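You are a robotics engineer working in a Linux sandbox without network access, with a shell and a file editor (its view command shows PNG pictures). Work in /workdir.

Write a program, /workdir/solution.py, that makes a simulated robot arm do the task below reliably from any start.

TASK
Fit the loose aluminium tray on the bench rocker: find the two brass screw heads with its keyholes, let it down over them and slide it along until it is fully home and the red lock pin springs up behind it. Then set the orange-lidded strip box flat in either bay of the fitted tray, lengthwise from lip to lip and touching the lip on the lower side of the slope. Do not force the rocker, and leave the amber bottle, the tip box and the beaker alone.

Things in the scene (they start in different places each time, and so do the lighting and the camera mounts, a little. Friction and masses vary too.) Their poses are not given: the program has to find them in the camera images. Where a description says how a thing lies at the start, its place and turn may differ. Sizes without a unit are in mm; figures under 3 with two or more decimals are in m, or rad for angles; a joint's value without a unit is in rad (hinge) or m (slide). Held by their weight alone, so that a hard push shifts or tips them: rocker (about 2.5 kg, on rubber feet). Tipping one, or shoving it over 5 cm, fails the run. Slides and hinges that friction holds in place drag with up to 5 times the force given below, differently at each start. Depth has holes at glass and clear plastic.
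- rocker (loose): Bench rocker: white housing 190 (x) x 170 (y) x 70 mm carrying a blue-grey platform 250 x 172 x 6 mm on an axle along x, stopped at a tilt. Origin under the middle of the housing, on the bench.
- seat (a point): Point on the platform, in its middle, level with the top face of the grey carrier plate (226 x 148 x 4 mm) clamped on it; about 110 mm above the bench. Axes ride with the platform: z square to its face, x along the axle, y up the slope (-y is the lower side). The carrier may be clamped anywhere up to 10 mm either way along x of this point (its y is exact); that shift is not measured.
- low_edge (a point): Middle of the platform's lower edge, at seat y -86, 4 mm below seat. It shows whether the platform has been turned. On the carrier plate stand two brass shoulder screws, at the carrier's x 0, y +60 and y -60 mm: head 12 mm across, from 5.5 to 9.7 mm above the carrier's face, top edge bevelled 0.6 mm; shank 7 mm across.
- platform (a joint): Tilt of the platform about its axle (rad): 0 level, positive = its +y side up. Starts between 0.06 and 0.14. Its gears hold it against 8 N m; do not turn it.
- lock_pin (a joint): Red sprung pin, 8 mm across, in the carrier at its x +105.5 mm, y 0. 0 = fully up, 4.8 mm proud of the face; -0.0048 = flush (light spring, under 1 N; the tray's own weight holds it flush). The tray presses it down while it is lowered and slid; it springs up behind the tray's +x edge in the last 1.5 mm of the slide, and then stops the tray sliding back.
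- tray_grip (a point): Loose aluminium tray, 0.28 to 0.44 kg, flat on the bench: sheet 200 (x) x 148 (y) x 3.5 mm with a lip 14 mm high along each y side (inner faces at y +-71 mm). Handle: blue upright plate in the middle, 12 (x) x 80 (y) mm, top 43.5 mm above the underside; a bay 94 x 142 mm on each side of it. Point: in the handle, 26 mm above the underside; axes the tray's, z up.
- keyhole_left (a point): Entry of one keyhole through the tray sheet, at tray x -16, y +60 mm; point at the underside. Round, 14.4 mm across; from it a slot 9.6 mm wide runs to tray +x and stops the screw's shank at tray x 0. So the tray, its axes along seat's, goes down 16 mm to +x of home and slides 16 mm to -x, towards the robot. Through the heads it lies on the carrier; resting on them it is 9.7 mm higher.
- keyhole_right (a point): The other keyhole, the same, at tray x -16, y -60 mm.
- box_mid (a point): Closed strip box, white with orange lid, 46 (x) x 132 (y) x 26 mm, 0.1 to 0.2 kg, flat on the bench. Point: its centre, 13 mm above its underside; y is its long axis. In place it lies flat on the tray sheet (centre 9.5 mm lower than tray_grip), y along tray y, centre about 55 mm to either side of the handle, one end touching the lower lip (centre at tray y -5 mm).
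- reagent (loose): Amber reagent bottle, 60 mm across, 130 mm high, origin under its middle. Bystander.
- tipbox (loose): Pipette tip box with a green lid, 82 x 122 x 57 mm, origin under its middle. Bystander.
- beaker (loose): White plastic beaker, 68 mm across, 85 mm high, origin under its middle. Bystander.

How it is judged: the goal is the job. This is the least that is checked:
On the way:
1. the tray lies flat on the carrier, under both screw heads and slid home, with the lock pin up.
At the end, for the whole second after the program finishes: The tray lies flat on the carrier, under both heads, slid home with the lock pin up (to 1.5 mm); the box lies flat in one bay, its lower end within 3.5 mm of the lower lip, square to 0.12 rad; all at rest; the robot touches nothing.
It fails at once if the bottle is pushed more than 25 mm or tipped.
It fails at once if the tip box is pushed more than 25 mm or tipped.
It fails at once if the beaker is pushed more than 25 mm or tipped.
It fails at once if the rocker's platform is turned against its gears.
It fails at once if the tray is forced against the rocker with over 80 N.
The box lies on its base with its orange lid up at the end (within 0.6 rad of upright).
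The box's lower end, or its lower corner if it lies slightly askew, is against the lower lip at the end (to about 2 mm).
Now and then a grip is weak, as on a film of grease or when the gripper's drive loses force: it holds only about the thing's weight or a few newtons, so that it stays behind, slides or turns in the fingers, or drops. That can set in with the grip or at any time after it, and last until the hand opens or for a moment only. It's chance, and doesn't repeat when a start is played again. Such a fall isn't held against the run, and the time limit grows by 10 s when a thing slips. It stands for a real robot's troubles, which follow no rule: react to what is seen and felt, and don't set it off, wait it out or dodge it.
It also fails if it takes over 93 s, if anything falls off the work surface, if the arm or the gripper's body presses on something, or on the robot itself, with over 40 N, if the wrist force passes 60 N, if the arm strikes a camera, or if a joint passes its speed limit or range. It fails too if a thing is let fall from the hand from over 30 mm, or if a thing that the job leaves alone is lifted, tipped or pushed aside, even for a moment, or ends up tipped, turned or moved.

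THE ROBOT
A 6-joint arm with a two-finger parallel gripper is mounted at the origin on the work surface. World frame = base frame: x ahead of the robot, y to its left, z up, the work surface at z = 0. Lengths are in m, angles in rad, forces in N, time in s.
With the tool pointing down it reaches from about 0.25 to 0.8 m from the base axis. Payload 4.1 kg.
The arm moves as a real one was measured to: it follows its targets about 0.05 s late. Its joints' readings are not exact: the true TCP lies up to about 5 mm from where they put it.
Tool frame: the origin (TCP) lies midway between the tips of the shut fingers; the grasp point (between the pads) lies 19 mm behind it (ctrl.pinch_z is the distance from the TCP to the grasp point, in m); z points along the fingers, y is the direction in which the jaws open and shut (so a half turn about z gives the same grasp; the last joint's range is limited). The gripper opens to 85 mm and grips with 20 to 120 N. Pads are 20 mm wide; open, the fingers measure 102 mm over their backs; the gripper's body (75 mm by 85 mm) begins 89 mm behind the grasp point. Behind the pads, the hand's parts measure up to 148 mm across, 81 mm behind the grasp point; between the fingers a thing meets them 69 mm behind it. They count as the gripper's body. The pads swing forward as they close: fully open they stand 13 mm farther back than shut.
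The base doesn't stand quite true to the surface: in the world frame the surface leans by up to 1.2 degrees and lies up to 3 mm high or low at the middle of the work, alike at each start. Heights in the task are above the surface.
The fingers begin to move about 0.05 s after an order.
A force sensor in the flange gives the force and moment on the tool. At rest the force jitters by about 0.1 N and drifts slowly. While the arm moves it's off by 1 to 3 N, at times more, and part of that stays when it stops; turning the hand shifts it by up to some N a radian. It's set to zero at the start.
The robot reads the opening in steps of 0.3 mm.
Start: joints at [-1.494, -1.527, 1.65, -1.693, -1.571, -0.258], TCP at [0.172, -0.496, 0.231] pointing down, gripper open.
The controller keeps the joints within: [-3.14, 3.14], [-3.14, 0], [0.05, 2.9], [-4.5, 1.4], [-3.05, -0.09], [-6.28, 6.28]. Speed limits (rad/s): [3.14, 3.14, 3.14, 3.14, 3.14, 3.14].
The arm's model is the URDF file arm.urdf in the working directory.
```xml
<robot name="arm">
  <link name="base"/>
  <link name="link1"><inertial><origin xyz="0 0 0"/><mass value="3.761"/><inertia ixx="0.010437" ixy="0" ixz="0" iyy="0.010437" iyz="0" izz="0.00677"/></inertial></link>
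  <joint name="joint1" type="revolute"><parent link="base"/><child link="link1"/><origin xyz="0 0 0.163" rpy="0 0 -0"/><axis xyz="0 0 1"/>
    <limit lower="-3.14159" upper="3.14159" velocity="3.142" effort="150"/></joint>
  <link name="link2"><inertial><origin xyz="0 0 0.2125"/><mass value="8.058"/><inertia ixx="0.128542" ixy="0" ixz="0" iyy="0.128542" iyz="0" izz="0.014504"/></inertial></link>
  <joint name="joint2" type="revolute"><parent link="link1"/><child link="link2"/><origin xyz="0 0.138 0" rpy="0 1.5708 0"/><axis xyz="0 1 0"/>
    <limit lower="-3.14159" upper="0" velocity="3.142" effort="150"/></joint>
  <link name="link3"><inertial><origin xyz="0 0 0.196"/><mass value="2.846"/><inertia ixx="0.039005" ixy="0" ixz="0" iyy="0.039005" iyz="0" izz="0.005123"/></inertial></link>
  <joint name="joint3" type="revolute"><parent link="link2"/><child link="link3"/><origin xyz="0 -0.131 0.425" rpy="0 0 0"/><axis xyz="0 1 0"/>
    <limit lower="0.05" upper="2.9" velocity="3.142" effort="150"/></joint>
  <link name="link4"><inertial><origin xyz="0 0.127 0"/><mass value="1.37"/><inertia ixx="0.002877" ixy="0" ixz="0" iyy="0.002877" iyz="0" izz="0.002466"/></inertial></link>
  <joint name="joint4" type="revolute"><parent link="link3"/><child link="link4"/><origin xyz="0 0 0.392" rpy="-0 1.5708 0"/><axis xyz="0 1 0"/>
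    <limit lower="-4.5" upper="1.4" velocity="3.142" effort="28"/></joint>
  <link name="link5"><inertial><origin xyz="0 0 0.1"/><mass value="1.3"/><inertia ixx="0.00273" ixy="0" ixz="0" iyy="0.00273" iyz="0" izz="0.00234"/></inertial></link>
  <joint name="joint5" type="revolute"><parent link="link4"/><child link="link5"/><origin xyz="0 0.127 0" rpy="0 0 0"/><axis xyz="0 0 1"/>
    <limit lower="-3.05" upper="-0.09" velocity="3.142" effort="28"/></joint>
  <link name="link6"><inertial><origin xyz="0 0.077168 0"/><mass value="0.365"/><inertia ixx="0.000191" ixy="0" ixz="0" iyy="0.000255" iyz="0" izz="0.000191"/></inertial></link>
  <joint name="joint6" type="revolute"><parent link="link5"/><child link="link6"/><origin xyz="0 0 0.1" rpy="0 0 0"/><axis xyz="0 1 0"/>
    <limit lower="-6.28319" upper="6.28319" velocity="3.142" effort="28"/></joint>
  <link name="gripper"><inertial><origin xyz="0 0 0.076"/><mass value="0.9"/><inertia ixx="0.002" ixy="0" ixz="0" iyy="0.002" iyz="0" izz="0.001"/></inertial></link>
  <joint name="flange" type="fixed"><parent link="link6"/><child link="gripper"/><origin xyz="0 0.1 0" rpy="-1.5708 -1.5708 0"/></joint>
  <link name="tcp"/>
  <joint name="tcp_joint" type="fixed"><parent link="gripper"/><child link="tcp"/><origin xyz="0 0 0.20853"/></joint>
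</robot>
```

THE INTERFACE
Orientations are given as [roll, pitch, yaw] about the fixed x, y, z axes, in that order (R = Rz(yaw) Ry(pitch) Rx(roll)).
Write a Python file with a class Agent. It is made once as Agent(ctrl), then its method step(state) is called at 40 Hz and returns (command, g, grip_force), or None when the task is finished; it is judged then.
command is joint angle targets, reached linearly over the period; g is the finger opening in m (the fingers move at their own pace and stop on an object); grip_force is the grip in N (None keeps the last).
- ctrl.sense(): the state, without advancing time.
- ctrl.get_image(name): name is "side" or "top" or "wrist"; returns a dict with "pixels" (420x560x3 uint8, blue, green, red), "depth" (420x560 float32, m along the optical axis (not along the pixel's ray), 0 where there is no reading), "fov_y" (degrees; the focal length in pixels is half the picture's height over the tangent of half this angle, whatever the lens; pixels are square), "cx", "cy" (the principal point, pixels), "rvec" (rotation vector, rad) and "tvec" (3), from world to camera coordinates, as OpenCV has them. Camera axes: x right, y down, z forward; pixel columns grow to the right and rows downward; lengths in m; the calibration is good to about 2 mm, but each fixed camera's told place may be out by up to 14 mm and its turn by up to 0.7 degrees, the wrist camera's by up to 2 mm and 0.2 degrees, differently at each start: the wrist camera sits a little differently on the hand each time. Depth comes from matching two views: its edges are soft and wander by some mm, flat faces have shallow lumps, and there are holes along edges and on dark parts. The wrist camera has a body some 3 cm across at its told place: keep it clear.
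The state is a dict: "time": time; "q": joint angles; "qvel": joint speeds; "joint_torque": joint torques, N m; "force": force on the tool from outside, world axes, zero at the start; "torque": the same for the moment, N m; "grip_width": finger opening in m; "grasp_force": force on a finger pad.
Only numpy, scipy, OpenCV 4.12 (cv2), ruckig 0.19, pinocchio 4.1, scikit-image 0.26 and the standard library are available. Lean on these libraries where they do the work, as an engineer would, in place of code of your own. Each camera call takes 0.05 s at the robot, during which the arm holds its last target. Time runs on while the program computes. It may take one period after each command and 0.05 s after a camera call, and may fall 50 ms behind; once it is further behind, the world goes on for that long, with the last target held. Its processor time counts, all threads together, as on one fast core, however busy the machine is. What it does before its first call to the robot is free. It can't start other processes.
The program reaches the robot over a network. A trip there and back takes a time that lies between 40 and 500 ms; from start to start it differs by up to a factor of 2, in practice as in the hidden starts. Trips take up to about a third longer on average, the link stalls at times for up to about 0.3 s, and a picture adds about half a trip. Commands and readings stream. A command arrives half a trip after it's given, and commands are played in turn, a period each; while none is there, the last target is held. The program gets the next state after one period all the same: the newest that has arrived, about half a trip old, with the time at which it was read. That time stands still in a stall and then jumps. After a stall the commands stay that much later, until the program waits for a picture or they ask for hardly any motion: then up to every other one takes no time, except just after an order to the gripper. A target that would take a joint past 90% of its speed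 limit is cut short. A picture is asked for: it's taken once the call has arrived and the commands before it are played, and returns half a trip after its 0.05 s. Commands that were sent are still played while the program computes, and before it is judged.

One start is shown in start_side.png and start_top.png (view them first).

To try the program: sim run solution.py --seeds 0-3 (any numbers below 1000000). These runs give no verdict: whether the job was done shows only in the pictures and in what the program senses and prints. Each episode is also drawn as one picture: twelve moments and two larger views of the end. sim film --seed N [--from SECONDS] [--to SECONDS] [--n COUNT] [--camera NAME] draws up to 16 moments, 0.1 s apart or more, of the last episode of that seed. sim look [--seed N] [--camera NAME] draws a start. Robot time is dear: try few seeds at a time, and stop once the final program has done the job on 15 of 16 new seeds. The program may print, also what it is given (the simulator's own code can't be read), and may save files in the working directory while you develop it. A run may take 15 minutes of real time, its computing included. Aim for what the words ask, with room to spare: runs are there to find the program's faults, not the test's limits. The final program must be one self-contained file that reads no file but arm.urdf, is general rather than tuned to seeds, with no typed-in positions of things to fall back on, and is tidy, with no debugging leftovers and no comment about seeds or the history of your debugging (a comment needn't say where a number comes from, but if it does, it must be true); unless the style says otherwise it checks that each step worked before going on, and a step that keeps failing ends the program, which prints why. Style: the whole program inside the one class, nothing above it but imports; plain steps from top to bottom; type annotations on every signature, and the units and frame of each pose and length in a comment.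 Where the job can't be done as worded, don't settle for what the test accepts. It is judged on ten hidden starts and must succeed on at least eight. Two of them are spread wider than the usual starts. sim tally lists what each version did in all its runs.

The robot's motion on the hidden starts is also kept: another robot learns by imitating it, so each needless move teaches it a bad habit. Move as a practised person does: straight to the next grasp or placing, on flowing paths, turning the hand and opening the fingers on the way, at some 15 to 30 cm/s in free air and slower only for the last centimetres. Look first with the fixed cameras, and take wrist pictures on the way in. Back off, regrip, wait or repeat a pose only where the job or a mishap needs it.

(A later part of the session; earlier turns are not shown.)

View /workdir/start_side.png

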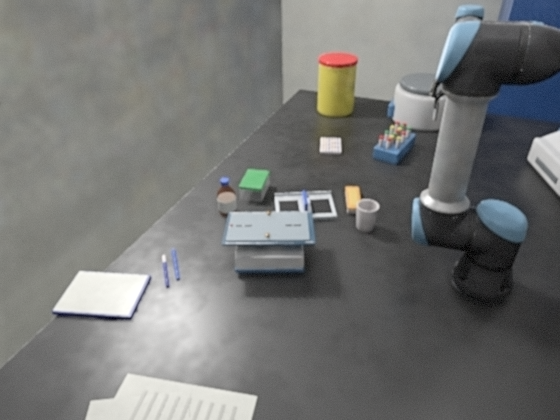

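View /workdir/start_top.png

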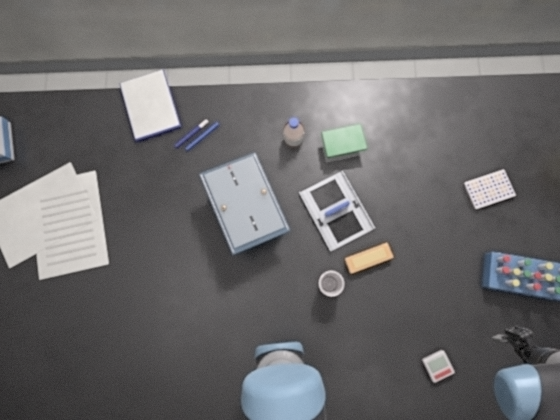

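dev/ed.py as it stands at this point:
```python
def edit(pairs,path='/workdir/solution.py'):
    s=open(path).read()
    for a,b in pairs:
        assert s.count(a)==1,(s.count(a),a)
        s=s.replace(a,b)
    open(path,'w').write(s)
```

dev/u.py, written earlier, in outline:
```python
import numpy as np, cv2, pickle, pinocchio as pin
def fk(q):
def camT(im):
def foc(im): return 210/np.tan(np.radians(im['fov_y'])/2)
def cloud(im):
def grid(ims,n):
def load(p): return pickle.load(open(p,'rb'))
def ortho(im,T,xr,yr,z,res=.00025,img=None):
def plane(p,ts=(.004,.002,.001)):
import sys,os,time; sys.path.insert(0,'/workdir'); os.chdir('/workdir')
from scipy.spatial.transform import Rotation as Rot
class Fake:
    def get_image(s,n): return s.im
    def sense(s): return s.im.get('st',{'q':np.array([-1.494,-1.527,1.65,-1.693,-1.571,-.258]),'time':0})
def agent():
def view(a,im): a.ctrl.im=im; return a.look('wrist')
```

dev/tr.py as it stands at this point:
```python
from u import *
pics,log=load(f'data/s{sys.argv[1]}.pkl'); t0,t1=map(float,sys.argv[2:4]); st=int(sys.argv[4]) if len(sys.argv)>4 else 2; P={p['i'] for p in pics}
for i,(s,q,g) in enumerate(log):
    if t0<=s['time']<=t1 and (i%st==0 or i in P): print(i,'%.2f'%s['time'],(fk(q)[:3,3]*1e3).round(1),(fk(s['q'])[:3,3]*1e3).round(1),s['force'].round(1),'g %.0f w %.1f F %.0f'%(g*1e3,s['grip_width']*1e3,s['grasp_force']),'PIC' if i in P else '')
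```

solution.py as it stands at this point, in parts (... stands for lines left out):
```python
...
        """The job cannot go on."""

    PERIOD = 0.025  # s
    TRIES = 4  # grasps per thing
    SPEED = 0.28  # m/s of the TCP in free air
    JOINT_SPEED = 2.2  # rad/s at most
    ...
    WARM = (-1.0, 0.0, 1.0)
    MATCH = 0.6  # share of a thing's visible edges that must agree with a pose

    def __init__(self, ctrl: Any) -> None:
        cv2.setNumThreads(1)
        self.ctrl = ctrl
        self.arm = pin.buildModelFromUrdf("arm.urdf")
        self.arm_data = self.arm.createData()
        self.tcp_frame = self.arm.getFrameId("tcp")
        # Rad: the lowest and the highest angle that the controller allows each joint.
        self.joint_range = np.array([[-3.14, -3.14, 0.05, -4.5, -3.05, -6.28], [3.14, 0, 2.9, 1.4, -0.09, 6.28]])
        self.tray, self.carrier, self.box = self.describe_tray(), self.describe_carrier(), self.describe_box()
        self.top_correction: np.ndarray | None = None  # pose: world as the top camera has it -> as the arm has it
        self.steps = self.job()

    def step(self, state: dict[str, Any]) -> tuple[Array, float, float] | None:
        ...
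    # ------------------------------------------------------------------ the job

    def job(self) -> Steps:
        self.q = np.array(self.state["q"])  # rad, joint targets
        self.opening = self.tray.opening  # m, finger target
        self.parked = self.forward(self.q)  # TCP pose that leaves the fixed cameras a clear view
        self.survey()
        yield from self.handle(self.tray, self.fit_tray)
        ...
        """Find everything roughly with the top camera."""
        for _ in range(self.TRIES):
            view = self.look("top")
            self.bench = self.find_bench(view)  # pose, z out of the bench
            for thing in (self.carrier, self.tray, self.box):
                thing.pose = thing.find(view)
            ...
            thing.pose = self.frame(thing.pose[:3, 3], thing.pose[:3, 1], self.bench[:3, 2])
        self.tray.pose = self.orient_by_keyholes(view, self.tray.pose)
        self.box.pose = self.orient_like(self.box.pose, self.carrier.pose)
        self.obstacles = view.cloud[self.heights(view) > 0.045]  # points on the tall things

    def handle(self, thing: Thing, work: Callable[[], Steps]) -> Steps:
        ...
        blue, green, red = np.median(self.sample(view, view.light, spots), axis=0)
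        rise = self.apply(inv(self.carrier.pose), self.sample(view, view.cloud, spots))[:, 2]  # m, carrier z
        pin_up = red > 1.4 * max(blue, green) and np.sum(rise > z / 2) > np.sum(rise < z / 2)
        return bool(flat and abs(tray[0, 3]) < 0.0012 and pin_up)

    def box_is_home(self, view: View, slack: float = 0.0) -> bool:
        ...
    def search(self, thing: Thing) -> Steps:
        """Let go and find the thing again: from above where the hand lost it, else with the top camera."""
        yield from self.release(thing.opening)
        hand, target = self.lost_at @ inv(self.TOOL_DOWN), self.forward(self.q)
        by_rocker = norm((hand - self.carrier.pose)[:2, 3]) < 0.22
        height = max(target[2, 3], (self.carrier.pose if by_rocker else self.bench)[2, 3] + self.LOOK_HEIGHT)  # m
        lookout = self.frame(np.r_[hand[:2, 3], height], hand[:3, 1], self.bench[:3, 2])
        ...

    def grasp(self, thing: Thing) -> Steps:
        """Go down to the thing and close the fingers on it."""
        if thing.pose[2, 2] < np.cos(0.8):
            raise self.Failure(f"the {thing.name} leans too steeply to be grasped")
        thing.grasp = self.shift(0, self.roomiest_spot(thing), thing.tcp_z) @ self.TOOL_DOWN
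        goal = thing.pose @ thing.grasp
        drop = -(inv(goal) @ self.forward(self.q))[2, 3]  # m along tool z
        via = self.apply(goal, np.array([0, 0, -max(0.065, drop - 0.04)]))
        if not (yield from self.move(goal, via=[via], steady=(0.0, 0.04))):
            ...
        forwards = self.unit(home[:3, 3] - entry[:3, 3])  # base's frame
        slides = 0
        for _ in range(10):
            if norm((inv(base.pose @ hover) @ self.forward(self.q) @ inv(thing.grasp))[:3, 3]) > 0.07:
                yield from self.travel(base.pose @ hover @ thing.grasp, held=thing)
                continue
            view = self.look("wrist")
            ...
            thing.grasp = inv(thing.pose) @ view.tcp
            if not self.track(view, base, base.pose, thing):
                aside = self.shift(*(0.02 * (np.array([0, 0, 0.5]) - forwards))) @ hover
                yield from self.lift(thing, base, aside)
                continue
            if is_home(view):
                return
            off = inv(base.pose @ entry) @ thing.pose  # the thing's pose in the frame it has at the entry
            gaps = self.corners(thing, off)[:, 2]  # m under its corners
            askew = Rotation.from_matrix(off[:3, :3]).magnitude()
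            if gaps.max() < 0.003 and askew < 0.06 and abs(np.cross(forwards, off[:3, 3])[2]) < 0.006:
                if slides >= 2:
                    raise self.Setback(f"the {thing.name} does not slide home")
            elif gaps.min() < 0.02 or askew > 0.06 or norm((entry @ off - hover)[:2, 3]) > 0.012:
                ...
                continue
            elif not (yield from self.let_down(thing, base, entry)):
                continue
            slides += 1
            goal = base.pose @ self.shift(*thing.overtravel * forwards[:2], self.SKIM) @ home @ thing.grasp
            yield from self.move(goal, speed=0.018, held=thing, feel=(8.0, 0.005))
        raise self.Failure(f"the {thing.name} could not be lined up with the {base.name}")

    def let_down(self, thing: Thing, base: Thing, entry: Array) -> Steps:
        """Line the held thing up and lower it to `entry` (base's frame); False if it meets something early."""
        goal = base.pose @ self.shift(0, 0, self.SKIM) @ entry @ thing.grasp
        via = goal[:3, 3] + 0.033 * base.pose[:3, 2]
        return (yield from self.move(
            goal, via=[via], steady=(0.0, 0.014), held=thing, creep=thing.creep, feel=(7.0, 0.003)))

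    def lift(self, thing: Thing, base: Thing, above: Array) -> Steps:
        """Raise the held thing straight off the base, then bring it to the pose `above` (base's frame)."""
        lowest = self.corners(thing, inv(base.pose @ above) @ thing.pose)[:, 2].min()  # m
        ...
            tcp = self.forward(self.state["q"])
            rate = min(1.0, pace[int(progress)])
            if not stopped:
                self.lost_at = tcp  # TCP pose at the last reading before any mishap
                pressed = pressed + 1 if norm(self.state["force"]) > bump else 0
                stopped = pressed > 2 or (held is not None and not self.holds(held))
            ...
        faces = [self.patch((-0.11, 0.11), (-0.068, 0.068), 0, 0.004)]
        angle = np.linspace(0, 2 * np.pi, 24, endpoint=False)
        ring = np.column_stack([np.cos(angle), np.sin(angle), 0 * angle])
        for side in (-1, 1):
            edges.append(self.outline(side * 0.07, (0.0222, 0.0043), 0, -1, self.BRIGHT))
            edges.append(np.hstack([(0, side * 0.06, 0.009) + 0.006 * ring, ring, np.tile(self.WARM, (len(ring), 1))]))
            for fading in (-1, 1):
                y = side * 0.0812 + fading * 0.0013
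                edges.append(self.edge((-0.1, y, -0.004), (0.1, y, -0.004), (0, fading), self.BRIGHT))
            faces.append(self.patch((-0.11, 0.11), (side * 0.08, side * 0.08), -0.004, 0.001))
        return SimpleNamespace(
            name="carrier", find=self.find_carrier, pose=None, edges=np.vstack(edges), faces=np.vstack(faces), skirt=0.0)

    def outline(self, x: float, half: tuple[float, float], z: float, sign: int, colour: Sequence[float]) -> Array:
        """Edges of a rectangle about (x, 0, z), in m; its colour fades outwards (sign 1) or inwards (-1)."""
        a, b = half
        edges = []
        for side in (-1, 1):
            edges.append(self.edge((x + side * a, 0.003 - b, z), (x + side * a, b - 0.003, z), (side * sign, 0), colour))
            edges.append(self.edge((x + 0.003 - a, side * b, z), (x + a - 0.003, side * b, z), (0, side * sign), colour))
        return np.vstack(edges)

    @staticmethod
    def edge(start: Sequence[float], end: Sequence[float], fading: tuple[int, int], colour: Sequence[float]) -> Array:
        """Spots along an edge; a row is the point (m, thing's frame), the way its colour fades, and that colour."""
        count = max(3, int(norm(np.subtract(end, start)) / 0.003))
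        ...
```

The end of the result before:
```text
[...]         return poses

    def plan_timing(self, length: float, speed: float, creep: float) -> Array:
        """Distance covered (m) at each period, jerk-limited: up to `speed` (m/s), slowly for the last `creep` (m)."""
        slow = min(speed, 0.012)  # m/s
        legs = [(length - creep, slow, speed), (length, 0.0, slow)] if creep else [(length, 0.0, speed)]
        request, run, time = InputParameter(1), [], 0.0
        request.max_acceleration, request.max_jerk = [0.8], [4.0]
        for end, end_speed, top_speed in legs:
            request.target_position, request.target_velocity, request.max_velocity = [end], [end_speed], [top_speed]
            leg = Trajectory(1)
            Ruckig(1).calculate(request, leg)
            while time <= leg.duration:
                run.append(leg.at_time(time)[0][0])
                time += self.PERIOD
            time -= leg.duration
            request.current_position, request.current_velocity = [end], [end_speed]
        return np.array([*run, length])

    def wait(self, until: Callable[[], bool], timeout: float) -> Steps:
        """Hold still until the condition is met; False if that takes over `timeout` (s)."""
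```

```bash
cd /workdir/dev; python - <<'E'
from ed import edit
s=open('/workdir/solution.py').read()
def between(a,b): i=s.index(a); return s[i:s.index(b,i)]
edit([
("    TRIES = 4  # grasps per thing","    TRIES = 6  # at any one step"),
("abs(tray[0, 3]) < 0.0012","tray[0, 3] < 0.0005"),
("    def __init__(self, ctrl: Any) -> None:\n",'''    state: dict[str, Any]  # the newest reading
    q: Array  # rad, joint targets
    opening: float  # m, finger target
    parked: Array  # TCP pose that leaves the top camera a clear view
    lost_at: Array  # TCP pose at the last reading before a move ended or went wrong
    bench: Array  # pose of the bench's surface, z out of it
    obstacles: Array  # points on the things that stand tall on the bench
    top_correction: Array | None = None  # pose: world as the top camera has it -> as the arm has it

    def __init__(self, ctrl: Any) -> None:
'''),
("        self.top_correction: np.ndarray | None = None  # pose: world as the top camera has it -> as the arm has it\n",""),
('["q"])  # rad, joint targets','["q"])'),
("self.tray.opening  # m, finger target","self.tray.opening"),
("  # TCP pose that leaves the fixed cameras a clear view",""),
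("  # pose, z out of the bench",""),("  # points on the tall things",""),("  # TCP pose at the last reading before any mishap",""),
("        # Rad: the lowest and the highest angle that the controller allows each joint.\n","        # The lowest and the highest angle (rad) that the controller allows each joint.\n"),
('''        if thing.pose[2, 2] < np.cos(0.8):''','''        if np.arccos(min(thing.pose[2, 2], 1.0)) > 0.8:'''),
('''        goal = thing.pose @ thing.grasp
''','''        goal = thing.pose @ thing.grasp  # TCP pose
'''),
('''        hand, target = self.lost_at @ inv(self.TOOL_DOWN), self.forward(self.q)
''','''        hand = self.lost_at @ inv(self.TOOL_DOWN)  # pose at the TCP, turned as the thing was in the fingers
        target = self.forward(self.q)  # TCP pose
'''),
('''            if norm((inv(base.pose @ hover) @ self.forward(self.q) @ inv(thing.grasp))[:3, 3]) > 0.07:
''','''            away = norm((self.forward(self.q) @ inv(thing.grasp) - base.pose @ hover)[:3, 3])  # m
            if away > 0.07:
'''),
("[2]) < 0.006:\n                if slides","[2]) < 0.006:\n                if slides"),
(between("            askew = Rotation","            slides += 1"),'''            square = Rotation.from_matrix(off[:3, :3]).magnitude() < 0.06
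            down = square and gaps.max() < 0.003 and abs(np.cross(forwards, off[:3, 3])[2]) < 0.006
            poised = square and gaps.min() > 0.02 and norm((entry @ off - hover)[:2, 3]) < 0.012
            if down and slides >= 2:
                raise self.Setback(f"the {thing.name} does not slide home")
            if not (down or poised):
                yield from self.lift(thing, base, hover)
                continue
            if poised and not (yield from self.let_down(thing, base, entry)):
                continue
'''),
('''            goal = base.pose @ self.shift(*thing.overtravel * forwards[:2], self.SKIM) @ home @ thing.grasp
            yield from self.move(goal, speed=0.018, held=thing, feel=(8.0, 0.005))
''','''            yield from self.slide(thing, base, self.shift(*thing.overtravel * forwards) @ home)
'''),
('''@ entry @ thing.grasp
        via = goal[:3, 3] + 0.033 * base.pose[:3, 2]
''','''@ entry @ thing.grasp  # TCP pose
        via = goal[:3, 3] + 0.033 * base.pose[:3, 2]
'''),
("    def lift(self",'''    def slide(self, thing: Thing, base: Thing, end: Array) -> Steps:
        """Push the held thing gently along the base towards the pose `end` (base's frame)."""
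        goal = base.pose @ self.shift(0, 0, self.SKIM) @ end @ thing.grasp  # TCP pose
        yield from self.move(goal, speed=0.018, held=thing, feel=(8.0, 0.005))

    def lift(self'''),
("@ hover\n                yield from self.lift(thing, base, aside)","@ hover  # shows more of the base\n                yield from self.lift(thing, base, aside)"),
("                aside = self.shift(*(0.02 * (np.array([0, 0, 0.5]) - forwards))) @ hover  # shows more of the base\n","                aside = self.shift(*-0.02 * forwards[:2], 0.01) @ hover  # base's frame; shows more of the base\n"),
('''            name="carrier", find=self.find_carrier, pose=None, edges=np.vstack(edges), faces=np.vstack(faces), skirt=0.0)
''','''            name="carrier", find=self.find_carrier, pose=None,
            edges=np.vstack(edges), faces=np.vstack(faces), skirt=0.0,
        )
'''),
(between("        for side in (-1, 1):\n            edges.append(self.edge((x + side * a","        return np.vstack(edges)\n\n    @staticmethod\n    def edge"),'''        for side in (-1, 1):
            long_side = (x + side * a, 0.003 - b, z), (x + side * a, b - 0.003, z)
            short_side = (x + 0.003 - a, side * b, z), (x + a - 0.003, side * b, z)
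            edges += [self.edge(*long_side, (side * sign, 0), colour), self.edge(*short_side, (0, side * sign), colour)]
'''),
("long_side = (x","along_y = (x"),("short_side = (x","along_x = (x"),("*long_side","*along_y"),("*short_side","*along_x"),
])
E
cat > wide.py <<'E'
from u import *
a=agent(); rng=np.random.default_rng(1); bad=0; vmax=0; q6=0; T=[]
def P(x,y,z,yaw,tilt=0): X=a.shift(x,y,z); X[:3,:3]=Rot.from_euler('xyz',[tilt,-.02,yaw]).as_matrix(); return X
def rnd(xr,yr):
    while True:
        p=rng.uniform(*xr),rng.uniform(*yr)
        if .28<np.hypot(*p)<.8: return p
def run(g):
    global vmax,q6,n
    while True:
        q=a.q.copy(); a.state=dict(q=q,force=np.zeros(3),grip_width=.05,grasp_force=30,time=0)
        try: next(g)
        except StopIteration: return
        vmax=max(vmax,abs(a.q-q).max()*40); q6=max(q6,abs(a.q[5])); n+=1
for k in range(200):
    a.q=np.array([-1.494,-1.527,1.65,-1.693,-1.571,-.258]); n=0
    a.carrier.pose=P(*rnd((.33,.7),(.08,.45)),.112,rng.uniform(-.9,.9),rng.uniform(.06,.14)); t=P(*rnd((.35,.75),(-.3,.1)),0,rng.uniform(-1.2,1.2)); b=a.orient_like(P(*rnd((.28,.75),(-.58,-.12)),0,rng.uniform(-3.2,3.2)),a.carrier.pose)
    bay=np.copysign(.055,(inv(a.carrier.pose)@b)[0,3]); D=a.TOOL_DOWN; S=a.shift
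    try:
        for f,g in ((a.travel,t@S(0,0,.105)),(a.move,t@S(0,0,.012)),(a.travel,a.carrier.pose@S(.02,.024,.057)),(a.move,a.carrier.pose@S(0,0,.012)),(a.travel,b@S(0,0,.105)),(a.move,b@S(0,0,.005)),(a.travel,a.carrier.pose@S(bay,0,.045)),(a.move,a.carrier.pose@S(bay,0,.07))): run(f(g@D))
        run(a.move(a.forward(a.q))); run(a.move(a.forward(a.q),via=[a.forward(a.q)[:3,3]],steady=(.04,0)))
    except a.Failure as e: bad+=1; print(e)
    T.append(n/40)
print('unreachable',bad,'max joint speed',vmax,'max |q6|',q6,'time',max(T))
E
OMP_NUM_THREADS=1 python wide.py; cd ..; awk 'length>120{print FNR": "length}' solution.py; sed -n '400,$p' solution.py
```

```bash
cd /workdir/dev; python tr.py 136 4.7 5.9 2; python tr.py 136 7.7 9.0 2;  python tr.py 5 4.4 5.4 3; python tr.py 11 4.3 5.2 3
```

```text
unreachable 0 max joint speed 2.189729947172987 max |q6| 3.291369201945919 time 18.225
        legs = [(length - creep, slow, speed), (length, 0.0, slow)] if creep else [(length, 0.0, speed)]
        request, run, time = InputParameter(1), [], 0.0
        request.max_acceleration, request.max_jerk = [0.8], [4.0]
        for end, end_speed, top_speed in legs:
            request.target_position, request.target_velocity, request.max_velocity = [end], [end_speed], [top_speed]
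            leg = Trajectory(1)
            Ruckig(1).calculate(request, leg)
            while time <= leg.duration:
                run.append(leg.at_time(time)[0][0])
                time += self.PERIOD
            time -= leg.duration
            request.current_position, request.current_velocity = [end], [end_speed]
        return np.array([*run, length])

    def wait(self, until: Callable[[], bool], timeout: float) -> Steps:
        """Hold still until the condition is met; False if that takes over `timeout` (s)."""
        for _ in range(round(timeout / self.PERIOD)):
            if until():
                return True
            yield
        return False

    def forward(self, q: Array) -> Array:
        """TCP pose at the joint angles q (rad)."""
        pin.framesForwardKinematics(self.arm, self.arm_data, np.asarray(q))
        return self.arm_data.oMf[self.tcp_frame].homogeneous.copy()

    def inverse(self, goal: Array, q: Array) -> Array:
        """Joint angles (rad) near q that put the TCP at the pose `goal`."""
        for _ in range(12):
            error = pin.log6(inv(self.forward(q)) @ goal).vector
            if norm(error) < 1e-5 and np.all((self.joint_range[0] < q) & (q < self.joint_range[1])):
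                return q
            q = q + np.linalg.solve(pin.computeFrameJacobian(self.arm, self.arm_data, q, self.tcp_frame), error)
        raise self.Failure(f"the point {goal[:3, 3].round(3)} m is out of reach")

    # ------------------------------------------------------------------ finding things

    def look(self, camera: str) -> View:
        """Take a picture and prepare it for measuring."""
        picture = self.ctrl.get_image(camera)
        self.state = self.ctrl.sense()
        to_camera = self.shift(*picture["tvec"])  # pose: world -> camera
        to_camera[:3, :3] = Rotation.from_rotvec(picture["rvec"]).as_matrix()
        if camera == "top" and self.top_correction is not None:
            to_camera = to_camera @ inv(self.top_correction)
        turn, eye = inv(to_camera)[:3, :3], inv(to_camera)[:3, 3]  # the camera's pose
        depth = picture["depth"]
        focal = depth.shape[0] / 2 / np.tan(np.radians(picture["fov_y"]) / 2)
        lens = np.array([[focal, 0, picture["cx"]], [0, focal, picture["cy"]], [0, 0, 1]])
        row, column = np.indices(depth.shape, dtype=np.float32)
        z = np.where(depth > 0, depth, np.nan)
        grey = np.median(picture["pixels"][::4, ::4], axis=(0, 1)) + 1  # most of any picture is colourless
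        colours = picture["pixels"] * (grey.mean() / grey).astype(np.float32)
        colours /= np.percentile(colours[::4, ::4], 99)  # 1 at the brightest parts
        return SimpleNamespace(
            eye=eye,  # point
            focal=focal,  # pixels
            projection=lens @ to_camera[:3],  # world -> pixel times depth
            tcp=self.forward(self.state["q"]),  # pose
            cloud=cv2.transform(np.dstack([column * z, row * z, z]), np.c_[turn @ inv(lens), eye]),  # points
            nearest=cv2.erode(np.nan_to_num(z, nan=9.0), np.ones((5, 5), np.uint8)),  # m, least depth round a pixel
            light=colours**2,  # roughly linear
            hsv=cv2.cvtColor(colours, cv2.COLOR_BGR2HSV),  # hue in degrees
        )

    def find_bench(self, view: View) -> Array:
        """Pose of the bench's surface."""
        points = view.cloud[::3, ::3].reshape(-1, 3)
        near = (np.abs(points[:, 2]) < 0.04) & (points[:, 0] > 0.2) & (norm(points, axis=1) < 0.8)
        middle, normal = self.plane(points[near], 0.004)
        return self.frame(middle, np.array([0, 1, 0]), normal)

    def find_carrier(self, view: View) -> Array | None:
        """Pose of the carrier: on the large flat face at the height of the rocker's platform."""
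        height = self.heights(view)
        for points in self.blobs(view, (height > 0.085) & (height < 0.135), 0.02):
            middle, normal = self.plane(points, 0.004)
            pose, size = self.rectangle(points[np.abs((points - middle) @ normal) < 0.008], normal)
            uphill = pose[:3, 0] * np.sign(pose[:3, 0] @ self.bench[:3, 2])
            pose, score = self.fit(view, self.carrier, self.frame(pose[:3, 3], uphill, normal), 0.016)
            if np.abs(size - (0.172, 0.25)).max() < 0.03 and score > 0.3:
                return pose
        return None

    def find_tray(self, view: View) -> Array | None:
        """Pose of the tray, but for a half turn: on the flat face round a blue handle."""
        for blue in self.colour_masks(view, (212, 260), 0.02):
            for points in self.blobs(view, blue, 0.0002):
                middle = np.median(points, axis=0)
                around = view.cloud[::2, ::2][~blue[::2, ::2]]
                around = around[norm(around - middle, axis=1) < 0.075]
                if len(around) < 100 or np.percentile(norm(points - middle, axis=1), 90) > 0.055:
                    continue
                sheet, normal = self.plane(around, 0.003)
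                pose, _ = self.rectangle(points, normal)
                pose = pose @ self.shift(0, 0, (sheet - pose[:3, 3]) @ normal - self.SHEET_Z)
                pose, score = self.fit(view, self.tray, pose, 0.014)
                if score >= self.MATCH:
                    return pose
        return None

    def find_box(self, view: View) -> Array | None:
        """Pose of the box, but for a half turn: from its lid's edges or, if glare hides those, its lid's size."""
        rough = None
        for orange in self.colour_masks(view, (12, 66), 0.012):
            for points in self.blobs(view, orange, 0.002):
                middle, normal = self.plane(points, 0.002)
                lid, size = self.rectangle(points[np.abs((points - middle) @ normal) < 0.006], normal)
                guess = lid @ self.shift(0, 0, -self.box.top)
                pose, score = self.fit(view, self.box, guess, 0.01)
                if score >= self.MATCH:
                    return pose
                if rough is None and np.abs(size / 2 - self.box.half).max() < 0.005:
                    rough = guess
        return rough

    def orient_by_keyholes(self, view: View, pose: Array) -> Array:
        """The tray's pose or that pose half turned, whichever puts the keyholes' entries where the bench shows."""
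        # Tray frame: the two entries, then their mirror images on the sheet.
        spots = np.array([[(side * self.KEYHOLE_X, y, self.SHEET_Z) for y in (-0.06, 0.06)] for side in (-1, 1)])
        entries, mirrored = self.sample(view, view.light, self.apply(pose, spots)).sum(axis=(1, 2))
        return pose if entries < mirrored else pose @ self.HALF_TURN

    def orient_like(self, pose: Array, other: Array) -> Array:
        """The pose or that pose half turned, whichever has its y nearer to the other's."""
        return pose if pose[:3, 1] @ other[:3, 1] > 0 else pose @ self.HALF_TURN

    def track(self, view: View, thing: Thing, guess: Array, cover: Thing | None = None) -> bool:
        """Measure the pose of a thing near the pose `guess`, partly under `cover`; False if it is not there."""
        pose, score = self.fit(view, thing, guess, 0.007, cover)
        if score < self.MATCH:
            if cover is None:
                # It may have sagged or tipped in the fingers: start from the plane of its face.
                points = self.sample(view, view.cloud, self.apply(guess, thing.faces))
                points = points[np.abs(self.apply(inv(guess), points)[:, 2] - thing.top) < 0.045]
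                if len(points) < 50:
                    return False
                middle, normal = self.plane(points, 0.002)
                guess = self.frame(guess[:3, 3], guess[:3, 1], normal)
                guess = guess @ self.shift(0, 0, (middle - guess[:3, 3]) @ normal - thing.top)
            pose, score = self.fit(view, thing, guess, 0.02, cover)
        if score < self.MATCH:
            return False
        thing.pose = pose
        return True

    def fit(self, view: View, thing: Thing, pose: Array, reach: float,
            cover: Thing | None = None) -> tuple[Array, float]:
        """Refine a pose, at first up to `reach` (m) out, by matching edges to the colours and faces to the depth.

        Also gives the share of the visible edge spots that agree, for the worse of the thing's x and y.
        """
        pixel = norm(pose[:3, 3] - view.eye) / view.focal  # m across a pixel at the thing
        # What shows round a cover that lies on the thing tells too little of its tilt, so that is kept.
        covered = cover is not None and (inv(pose) @ cover.pose)[2, 3] < 0.015
        damping = np.diag([100, 100, 100, 5000, 5000, 10] if covered else [100, 100, 100, 10, 10, 10])
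        for reach in np.geomspace(max(reach, 2.5 * pixel), 2.5 * pixel, 4):
            spots, across, visible, found = self.match_edges(view, thing, pose, reach, pixel, cover)
            faces, up = self.apply(pose, thing.faces), pose[:3, 2]
            seen = self.sample(view, view.cloud, faces)
            rise = (seen - faces) @ up
            level = np.abs(rise) < reach + 0.001
            level &= self.unhidden(view, seen, 7 * pixel) & self.uncovered(view, faces, cover)
            # Each match asks one point of the thing to move into a plane; damping holds the rest still.
            arms = np.vstack([spots[found], faces[level]]) - pose[:3, 3]
            normals = np.vstack([across[found], np.tile(up, (level.sum(), 1))])
            gaps = np.r_[np.sum(across * (view.eye - spots), axis=1)[found], rise[level]]
            weights = np.r_[np.full(found.sum(), 2.0), np.full(level.sum(), 0.7)] / pixel
            rows = np.hstack([normals, np.cross(arms, normals)]) * weights[:, None]
            change = np.zeros(6)  # shift (m) and rotation vector (rad)
            for scale in np.geomspace(2 * reach / pixel, 1, 8):
                trusted = rows.T / (1 + ((rows @ change - gaps * weights) / scale) ** 2)
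                change = np.linalg.solve(trusted @ rows + damping**2, trusted @ (gaps * weights))
            pose = self.frame(pose[:3, 3] + change[:3], *Rotation.from_rotvec(change[3:]).apply(pose[:3, 1:3].T))
        agree = found.copy()
        agree[found] = np.abs(rows @ change / weights - gaps)[:found.sum()] < max(1.5 * pixel, 0.0014)
        sides = [np.abs(thing.edges[:, 3 + axis]) > 0.7 for axis in (0, 1)]
        return pose, min(np.sum(agree & side) / max(np.sum(visible & side), 12) for side in sides)

    def match_edges(self, view: View, thing: Thing, pose: Array, reach: float, pixel: float,
                    cover: Thing | None) -> tuple[Array, Array, Array, Array]:
        """Search up to `reach` (m) across each edge spot, in steps of half a `pixel` (m).

        Gives the spots, the normals of the planes through the eye in which their edges were seen,
        which spots are in view, and for which an edge was found.
        """
        spots, fading = self.apply(pose, thing.edges[:, :3]), thing.edges[:, 3:6] @ pose[:3, :3].T
        facing = np.sum(fading * (view.eye - spots), axis=1) > 0
        spots = spots - thing.skirt * facing[:, None] * pose[:3, 2]
        offsets = np.arange(-reach - pixel, reach + 1.01 * pixel, pixel / 2)
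        probes = spots[:, None] + offsets[:, None] * fading[:, None]
        light = self.sample(view, view.light, probes, cv2.INTER_CUBIC)
        profile = np.einsum("nkc,nc->nk", light, thing.edges[:, 6:]).clip(min=0)
        drop = np.nan_to_num(-ndimage.gaussian_filter1d(profile, 1.5, axis=1, order=1, mode="nearest"))
        clear = self.unhidden(view, probes, 0.009 + reach + thing.skirt) & self.uncovered(view, probes, cover)
        drop[~clear] = 0
        best = 1 + drop[:, 1:-1].argmax(axis=1)
        left, peak, right = (drop[np.arange(len(best)), best + i] for i in (-1, 0, 1))
        strong = peak > max(0.003, 0.2 * np.percentile(peak[peak > 0], 75)) if peak.max() > 0 else False
        found = strong & (peak >= np.maximum(left, right)) & (np.minimum(left, right) > 0)
        offset = offsets[best] + pixel / 4 * (left - right) / np.minimum(left - 2 * peak + right, -1e-9)
        sight = spots + offset[:, None] * fading - view.eye
        across = self.unit(np.cross(sight, np.cross(fading, pose[:3, 2])))
        return spots, across, clear[:, len(offsets) // 2] | found, found

    def sample(self, view: View, image: Array, points: Array, method: int = cv2.INTER_NEAREST) -> Array:
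        """Values of one of a view's images where the points show; NaN outside the picture."""
        pixels = self.apply(view.projection, points).reshape(len(points), -1, 3)
        where = (pixels[..., :2] / pixels[..., 2:]).astype(np.float32)
        values = cv2.remap(image, where, None, method, borderValue=(np.nan,) * 3)
        return values.reshape(points.shape[:-1] + image.shape[2:])

    def unhidden(self, view: View, points: Array, margin: float) -> Array:
        """Which points have nothing over `margin` (m) in front of them in the depth picture."""
        return self.sample(view, view.nearest, points) > self.apply(view.projection, points)[..., 2] - margin

    def uncovered(self, view: View, points: Array, cover: Thing | None) -> Array:
        """Which points are seen past the outline of `cover`, with 2 mm to spare."""
        clear = np.ones(points.shape[:-1], bool)
        if cover is not None:
            eye, points = (self.apply(inv(cover.pose), p) for p in (view.eye, points))  # cover's frame
            for z in (0.0, cover.top):
                hit = eye[:2] + (points - eye)[..., :2] * (z - eye[2]) / (points - eye)[..., 2:]
                clear &= (np.abs(hit) > np.add(cover.half, 0.002)).any(axis=-1)
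        return clear

    def heights(self, view: View) -> Array:
        """Height (m) of each pixel above the bench; NaN outside the arm's reach."""
        x, y = view.cloud[..., 0], view.cloud[..., 1]
        radius = np.hypot(x, y)
        height = (view.cloud - self.bench[:3, 3]) @ self.bench[:3, 2]
        return np.where((x > 0) & (radius > 0.22) & (radius < 0.9), height, np.nan)

    def colour_masks(self, view: View, hues: tuple[int, int], above: float) -> Iterator[Array]:
        """Pixels between these hues (degrees) more than `above` (m) over the bench, at several least saturations."""
        hue, saturation, value = cv2.split(view.hsv)
        mask = (hue > hues[0]) & (hue < hues[1]) & (value > 0.18) & (self.heights(view) > above)
        return (mask & (saturation > least) for least in (0.21, 0.35, 0.13, 0.06))

    def blobs(self, view: View, mask: Array, area: float) -> Iterator[Array]:
        """The points of each of a mask's largest patches that cover over `area` (m^2)."""
        labels, _ = ndimage.label(mask)
        for label in 1 + np.argsort(-np.bincount(labels.ravel())[1:])[:8]:
            points = view.cloud[labels == label].astype(float)
            if len(points) > 10 and len(points) * (norm(points[0] - view.eye) / view.focal) ** 2 > area:
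                yield points

    # ------------------------------------------------------------------ what the things look like

    def describe_tray(self) -> Thing:
        """The tray, known by the dark mats in its bays. Lengths in m, in the thing's own frame."""
        bays = (-self.BAY_X, self.BAY_X)
        return SimpleNamespace(
            name="tray",
            find=self.find_tray,
            pose=None,
            grasp=None,  # pose of the tool in the thing's frame
            edges=np.vstack([self.outline(x, (0.0347, 0.0447), 0.0037, -1, self.BRIGHT) for x in bays]),
            faces=np.vstack([self.patch((x - 0.03, x + 0.035), (-0.06, 0.06), 0.0036, 0.005) for x in bays]),
            half=(0.1, 0.074),  # half its size along x and y
            top=self.SHEET_Z,  # z of the face that the cameras see
            skirt=0.0,  # how far the face's colour runs down its sides
            width=0.012,  # between the fingers
            opening=0.034,  # of the fingers before the grasp
            tcp_ys=np.zeros(1),  # each y that the TCP may have at the grasp
            tcp_z=0.012,  # z of the TCP at the grasp
            creep=0.011,  # last part of its way down, taken by feel
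            overtravel=0.002,  # how far its slide aims past the stop, taken up by the give of the arm
        )

    def describe_box(self) -> Thing:
        """The box, known by its lid, whose rounded rim looks a little small. Fields as for the tray."""
        return SimpleNamespace(
            name="box", find=self.find_box, pose=None, grasp=None,
            edges=self.outline(0, (0.0226, 0.0656), 0.026, 1, self.WARM),
            faces=self.patch((-0.018, 0.018), (-0.06, 0.06), 0.026, 0.004),
            half=(0.023, 0.066), top=0.026, skirt=0.005,
            width=0.046, opening=0.06, tcp_ys=np.linspace(-0.04, 0.04, 9), tcp_z=0.005, creep=0.003, overtravel=0.0035,
        )

    def describe_carrier(self) -> Thing:
        """The carrier: its rim, slots and screw heads, and the white lines on the platform. Fields as for the tray."""
        edges = [self.outline(0, (0.1128, 0.0738), 0, 1, self.BRIGHT)]
        faces = [self.patch((-0.11, 0.11), (-0.068, 0.068), 0, 0.004)]
        angle = np.linspace(0, 2 * np.pi, 24, endpoint=False)
        ring = np.column_stack([np.cos(angle), np.sin(angle), 0 * angle])
        for side in (-1, 1):
            edges.append(self.outline(side * 0.07, (0.0222, 0.0043), 0, -1, self.BRIGHT))
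            edges.append(np.hstack([(0, side * 0.06, 0.009) + 0.006 * ring, ring, np.tile(self.WARM, (len(ring), 1))]))
            for fading in (-1, 1):
                y = side * 0.0812 + fading * 0.0013
                edges.append(self.edge((-0.1, y, -0.004), (0.1, y, -0.004), (0, fading), self.BRIGHT))
            faces.append(self.patch((-0.11, 0.11), (side * 0.08, side * 0.08), -0.004, 0.001))
        return SimpleNamespace(
            name="carrier", find=self.find_carrier, pose=None,
            edges=np.vstack(edges), faces=np.vstack(faces), skirt=0.0,
        )

    def outline(self, x: float, half: tuple[float, float], z: float, sign: int, colour: Sequence[float]) -> Array:
        """Edges of a rectangle about (x, 0, z), in m; its colour fades outwards (sign 1) or inwards (-1)."""
        a, b = half
        edges = []
        for side in (-1, 1):
            along_y = (x + side * a, 0.003 - b, z), (x + side * a, b - 0.003, z)
            along_x = (x + 0.003 - a, side * b, z), (x + a - 0.003, side * b, z)
            edges += [self.edge(*along_y, (side * sign, 0), colour), self.edge(*along_x, (0, side * sign), colour)]
        return np.vstack(edges)

    @staticmethod
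    def edge(start: Sequence[float], end: Sequence[float], fading: tuple[int, int], colour: Sequence[float]) -> Array:
        """Spots along an edge; a row is the point (m, thing's frame), the way its colour fades, and that colour."""
        count = max(3, int(norm(np.subtract(end, start)) / 0.003))
        return np.hstack([np.linspace(start, end, count), np.tile([*fading, 0, *colour], (count, 1))])

    @staticmethod
    def patch(xs: tuple[float, float], ys: tuple[float, float], z: float, pitch: float) -> Array:
        """A level grid of points (m, thing's frame) between the given bounds."""
        x, y = np.meshgrid(np.arange(xs[0], xs[1] + 1e-6, pitch), np.arange(ys[0], ys[1] + 1e-6, pitch))
        return np.column_stack([x.ravel(), y.ravel(), np.full(x.size, z)])

    # ------------------------------------------------------------------ geometry (m, in the arguments' frame)

    def corners(self, thing: Thing, pose: Array) -> Array:
        """The corners of a thing's underside when it has this pose."""
        return self.apply(pose, np.array([(x, y, 0) for x in (-1, 1) for y in (-1, 1)]) * (*thing.half, 0))

    def rectangle(self, points: Array, normal: Array) -> tuple[Array, Array]:
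        """Pose (y along it) and size of the least rectangle round the points, seen along the normal."""
        axes = self.frame(np.zeros(3), np.array([0, 1, 0]), normal)[:3, :3]
        local = points @ axes
        corners = cv2.boxPoints(cv2.minAreaRect(local[:, :2].astype(np.float32))).astype(float)
        short, long = sorted((corners[1] - corners[0], corners[2] - corners[1]), key=norm)
        middle = axes @ np.r_[corners.mean(axis=0), np.median(local[:, 2])]
        return self.frame(middle, axes @ np.r_[long, 0], normal), norm([short, long], axis=1)

    @staticmethod
    def plane(points: Array, tolerance: float) -> tuple[Array, Array]:
        """A point on, and the upward normal of, the plane that most points lie within `tolerance` of."""
        near = points
        for limit in tolerance * np.array([4, 2, 1.5, 1, 1]):
            middle = near.mean(axis=0, dtype=float)
            normal = np.linalg.eigh(np.cov(near.T))[1][:, 0]
            gap = np.abs((points - middle) @ normal)
            near = points[gap <= max(limit, np.median(gap))]
        return middle, np.copysign(1, normal[2]) * normal

    def frame(self, origin: Array, y: Array, z: Array) -> Array:
        """The pose with this origin and z axis whose y axis is nearest to y."""
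        x = self.unit(np.cross(y, z))
        pose = self.shift(*origin)
        pose[:3, :3] = np.column_stack([x, np.cross(z, x), z])
        return pose

    @staticmethod
    def shift(x: float, y: float, z: float) -> Array:
        pose = np.eye(4)
        pose[:3, 3] = x, y, z
        return pose

    @staticmethod
    def apply(pose: Array, points: Array) -> Array:
        return points @ pose[:3, :3].T + pose[:3, 3]

    @staticmethod
    def unit(vectors: Array) -> Array:
        return vectors / (norm(vectors, axis=-1, keepdims=True) + 1e-12)
```

```text
162 4.71 [610.1 -50.1  14.8] [609.8 -50.   17. ] [-0.6 -0.6 -0.7] g 0 w 34.0 F 0 
164 4.76 [610.1 -50.1  14.8] [609.9 -50.   15.2] [-0.5 -0.5 -0.1] g 0 w 34.0 F 0 
166 4.80 [610.1 -50.1  14.8] [609.9 -50.   14.7] [-0.5 -0.6 -0. ] g 0 w 34.0 F 0 
168 4.86 [610.1 -50.1  14.8] [610.  -50.   14.6] [-0.3 -0.3  0.1] g 0 w 34.0 F 0 
170 4.92 [610.1 -50.1  14.8] [610.1 -50.1  14.7] [-0.3 -0.3  0.3] g 0 w 31.6 F 0 
172 4.96 [610.1 -50.1  14.8] [610.1 -50.1  14.8] [-0.2 -0.5  0.2] g 0 w 25.6 F 0 
174 5.00 [610.1 -50.1  14.8] [610.1 -50.1  14.8] [-0.1 -0.5  0.2] g 0 w 19.4 F 0 
176 5.06 [610.1 -50.1  14.8] [609.9 -50.2  14.8] [-9.4  0.6 17. ] g 0 w 10.7 F 24 
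178 5.11 [610.1 -50.1  15.1] [610.1 -50.2  14.9] [-2.9 -0.7  3.3] g 0 w 10.4 F 33 
180 5.16 [610.1 -50.1  16.1] [610.1 -50.2  14.9] [-2.7 -0.9  3.5] g 0 w 10.4 F 32 
182 5.19 [610.  -50.1  18.4] [610.1 -50.2  14.9] [-3.  -0.8  3.6] g 0 w 10.4 F 32 
184 5.25 [609.9 -50.1  22.4] [610.1 -50.2  14.9] [-2.9 -0.7  3.6] g 0 w 10.4 F 32 
186 5.31 [609.8 -50.   28.4] [610.  -50.2  15. ] [-1.8 -0.8  2.1] g 0 w 10.4 F 32 
188 5.36 [609.6 -50.   36.4] [609.9 -50.1  15.1] [ 0.4 -0.6 -3. ] g 0 w 10.4 F 32 
190 5.41 [609.3 -50.   46.4] [609.9 -50.   15.9] [ 0.7  0.2 -3.2] g 0 w 10.4 F 31 
192 5.46 [609.1 -49.9  58.1] [609.8 -50.   18.1] [ 0.7  0.3 -3.1] g 0 w 10.4 F 29 
194 5.51 [608.7 -49.9  71.1] [609.6 -49.9  22. ] [ 1.2 -0.6 -3.7] g 0 w 10.4 F 29 
196 5.57 [608.4 -49.9  84.8] [609.4 -49.9  29. ] [ 1.3 -0.9 -3. ] g 0 w 10.1 F 29 
198 5.61 [608.  -49.8  98.8] [609.2 -49.9  35.8] [ 1.1 -0.3 -3.1] g 0 w 9.5 F 29 
200 5.66 [607.7 -49.8 112.8] [609.  -49.8  45.7] [-0.1 -0.3 -3.2] g 0 w 8.9 F 29 
202 5.71 [607.4 -49.7 123. ] [608.8 -49.8  57.5] [ 0.2 -0.1 -0.8] g 0 w 0.9 F 0 
204 5.75 [607.3 -49.7 128.3] [608.6 -49.8  68.3] [-0.2  0.2 -1.2] g 0 w 0.0 F 0 
206 5.81 [607.2 -49.6 129. ] [608.3 -49.8  84.4] [-0.5 -0.3  0.1] g 0 w 0.0 F 0 
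208 5.86 [607.2 -49.6 129. ] [608.  -49.8  98.5] [-1.   0.1 -0.8] g 34 w 0.0 F 0 
270 7.73 [613.  -49.5  14.8] [612.6 -49.4  18.1] [-0.3 -0.5 -0.7] g 0 w 34.0 F 0 
272 7.78 [613.  -49.5  14.8] [612.8 -49.5  16.1] [-0.2 -0.4 -0.4] g 0 w 34.0 F 0 
274 7.83 [613.  -49.5  14.8] [612.8 -49.5  14.9] [-0.1 -0.7 -0.4] g 0 w 34.0 F 0 
276 7.88 [613.  -49.5  14.8] [612.9 -49.5  14.6] [-0.1 -0.5 -0.1] g 0 w 34.0 F 0 
278 7.92 [613.  -49.5  14.8] [613.  -49.5  14.7] [-0.  -0.4 -0.2] g 0 w 34.0 F 0 
280 7.96 [613.  -49.5  14.8] [613.  -49.5  14.7] [-0.2 -0.3 -0.3] g 0 w 31.6 F 0 
282 8.03 [613.  -49.5  14.8] [613.  -49.5  14.8] [-0.1 -0.4 -0.4] g 0 w 21.8 F 0 
284 8.08 [613.  -49.5  14.8] [612.8 -49.7  14.9] [-0.7 -0.7 -0.5] g 0 w 13.1 F 0 
286 8.12 [613.  -49.5  14.9] [612.8 -49.7  15. ] [0.5 0.2 1.6] g 0 w 10.4 F 32 
288 8.18 [613.  -49.5  15.5] [612.9 -49.7  15. ] [-3.6 -1.4  3.7] g 0 w 10.4 F 32 
290 8.22 [613.  -49.5  17.1] [612.9 -49.7  15. ] [-3.5 -1.1  3.5] g 0 w 10.4 F 32 
292 8.28 [612.9 -49.5  20.2] [612.9 -49.7  15. ] [-3.5 -1.2  3.6] g 0 w 10.4 F 32 
294 8.32 [612.8 -49.5  25.2] [612.9 -49.7  15. ] [-3.5 -1.2  3.5] g 0 w 10.4 F 32 
296 8.37 [612.6 -49.4  32.2] [612.9 -49.6  15. ] [-1.6 -1.5 -0.4] g 0 w 10.4 F 32 
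298 8.43 [612.4 -49.4  41.2] [612.7 -49.5  15.3] [-0.2 -0.6 -4.1] g 0 w 10.4 F 31 
300 8.47 [612.1 -49.4  52.1] [612.6 -49.4  16.4] [-0.4 -0.6 -4.5] g 0 w 10.4 F 31 
302 8.53 [611.8 -49.3  64.5] [612.4 -49.4  19.6] [ 0.1 -0.4 -5.9] g 0 w 10.4 F 31 
304 8.57 [611.4 -49.3  77.9] [612.2 -49.3  24.5] [-0.4 -0.7 -5.2] g 0 w 10.4 F 31 
306 8.62 [611.1 -49.2  91.8] [612.  -49.3  31.4] [ 0.5 -0.2 -5.1] g 0 w 10.4 F 31 
308 8.67 [610.7 -49.2 105.8] [611.8 -49.3  38.7] [ 0.6 -0.4 -4.8] g 0 w 10.4 F 31 
310 8.72 [610.3 -49.1 119.8] [611.6 -49.2  49.2] [-0.1  0.1 -6.3] g 0 w 10.4 F 31 
312 8.78 [609.8 -48.8 133.8] [611.3 -49.2  65.8] [-0.9 -1.  -5.4] g 0 w 10.4 F 31 
314 8.82 [608.  -46.3 147.4] [611.1 -49.2  74.8] [ 0.2 -0.5 -5.6] g 0 w 10.4 F 31 
316 8.88 [604.6 -41.1 159.9] [610.7 -49.1  93.4] [ 0.3 -0.7 -5.2] g 0 w 10.4 F 31 
318 8.93 [599.5 -33.  170. ] [610.5 -49.1 105.2] [-0.4 -0.7 -3.6] g 0 w 10.4 F 31 
320 8.97 [593.2 -22.8 177.3] [610.2 -49.1 116.9] [ 0.9 -0.8 -4.6] g 0 w 10.4 F 31 
156 4.47 [ 657.  -195.6   14.1] [ 656.9 -195.6   13.9] [-0.1 -0.2  0.7] g 0 w 33.4 F 0 
159 4.54 [ 657.  -195.6   14.1] [ 657.  -195.6   14. ] [ 0.1 -0.2  0.5] g 0 w 22.9 F 0 
162 4.62 [ 657.  -195.6   14.1] [ 656.9 -195.7   14.1] [-11.9  -6.    5.3] g 0 w 11.9 F 4 
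165 4.69 [ 657.  -195.6   14.4] [ 656.9 -195.7   14.3] [-1.6  0.1  3.5] g 0 w 10.4 F 38 
168 4.78 [ 656.9 -195.6   16.4] [ 656.9 -195.7   14.3] [-1.7 -0.2  3. ] g 0 w 10.4 F 38 
171 4.85 [ 656.8 -195.6   21.7] [ 656.9 -195.7   14.3] [-1.5 -0.3  2.6] g 0 w 10.4 F 38 
174 4.92 [ 656.6 -195.6   31.4] [ 656.9 -195.7   14.4] [ 0.6 -0.8 -2. ] g 0 w 10.4 F 38 
177 5.00 [ 656.3 -195.5   45.7] [ 656.7 -195.5   16.1] [ 0.4  0.2 -2.7] g 0 w 10.4 F 36 
180 5.07 [ 655.9 -195.4   63.8] [ 656.5 -195.4   20.4] [ 0.6  0.6 -3.2] g 0 w 10.1 F 34 
183 5.14 [ 655.4 -195.3   84.1] [ 656.3 -195.3   29.5] [ 1.3  0.3 -2.8] g 0 w 9.8 F 34 
186 5.22 [ 655.  -195.3  105.1] [ 656.  -195.3   43.1] [ 0.8 -0.4 -2.6] g 0 w 8.9 F 34 
189 5.30 [ 654.6 -195.2  122.3] [ 655.7 -195.3   63.1] [ 0.5 -1.  -1.9] g 0 w 0.3 F 0 
192 5.37 [ 654.4 -195.   128.3] [ 655.4 -195.3   81.3] [-0.2 -0.1 -0.8] g 0 w 0.0 F 0 
147 4.33 [ 519.5 -145.2   11.9] [ 519.5 -145.1   11.8] [-0.4 -0.3  0.4] g 0 w 30.4 F 0 
150 4.41 [ 519.5 -145.2   11.9] [ 519.5 -145.2   11.9] [-0.3 -0.3  0.6] g 0 w 19.4 F 0 
153 4.48 [ 519.5 -145.2   12. ] [ 519.5 -145.2   12.1] [-0.9  0.4  4.1] g 0 w 10.1 F 38 
156 4.55 [ 519.5 -145.2   13.2] [ 519.5 -145.2   12.1] [-2.4  0.4  4.1] g 0 w 10.1 F 38 
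159 4.64 [ 519.4 -145.1   17.3] [ 519.5 -145.2   12.1] [-2.6  0.3  4.1] g 0 w 10.1 F 38 
162 4.72 [ 519.3 -145.1   25.5] [ 519.5 -145.2   12.1] [-0.1 -0.6 -1.8] g 0 w 10.4 F 37 
165 4.78 [ 519.  -145.    38.3] [ 519.4 -145.1   13. ] [ 0.3  0.2 -1.2] g 0 w 11.6 F 10 
168 4.87 [ 518.7 -144.9   55.2] [ 519.3 -145.    17.1] [ 1.2 -0.1 -1.2] g 0 w 11.6 F 9 
171 4.94 [ 518.3 -144.8   75. ] [ 519.1 -144.9   25.2] [ 1.6 -0.3 -2.1] g 0 w 11.6 F 7 
174 5.02 [ 517.9 -144.7   95.9] [ 518.9 -144.8   37.9] [ 0.7 -1.2 -1.9] g 0 w 11.0 F 10 
177 5.09 [ 517.5 -144.5  115.7] [ 518.5 -144.8   54.8] [-2.1 -0.2 -0.5] g 0 w 2.4 F 0 
180 5.17 [ 517.3 -144.5  125.4] [ 518.2 -144.7   74.6] [-0.1 -0.   0. ] g 0 w 0.0 F 0
```

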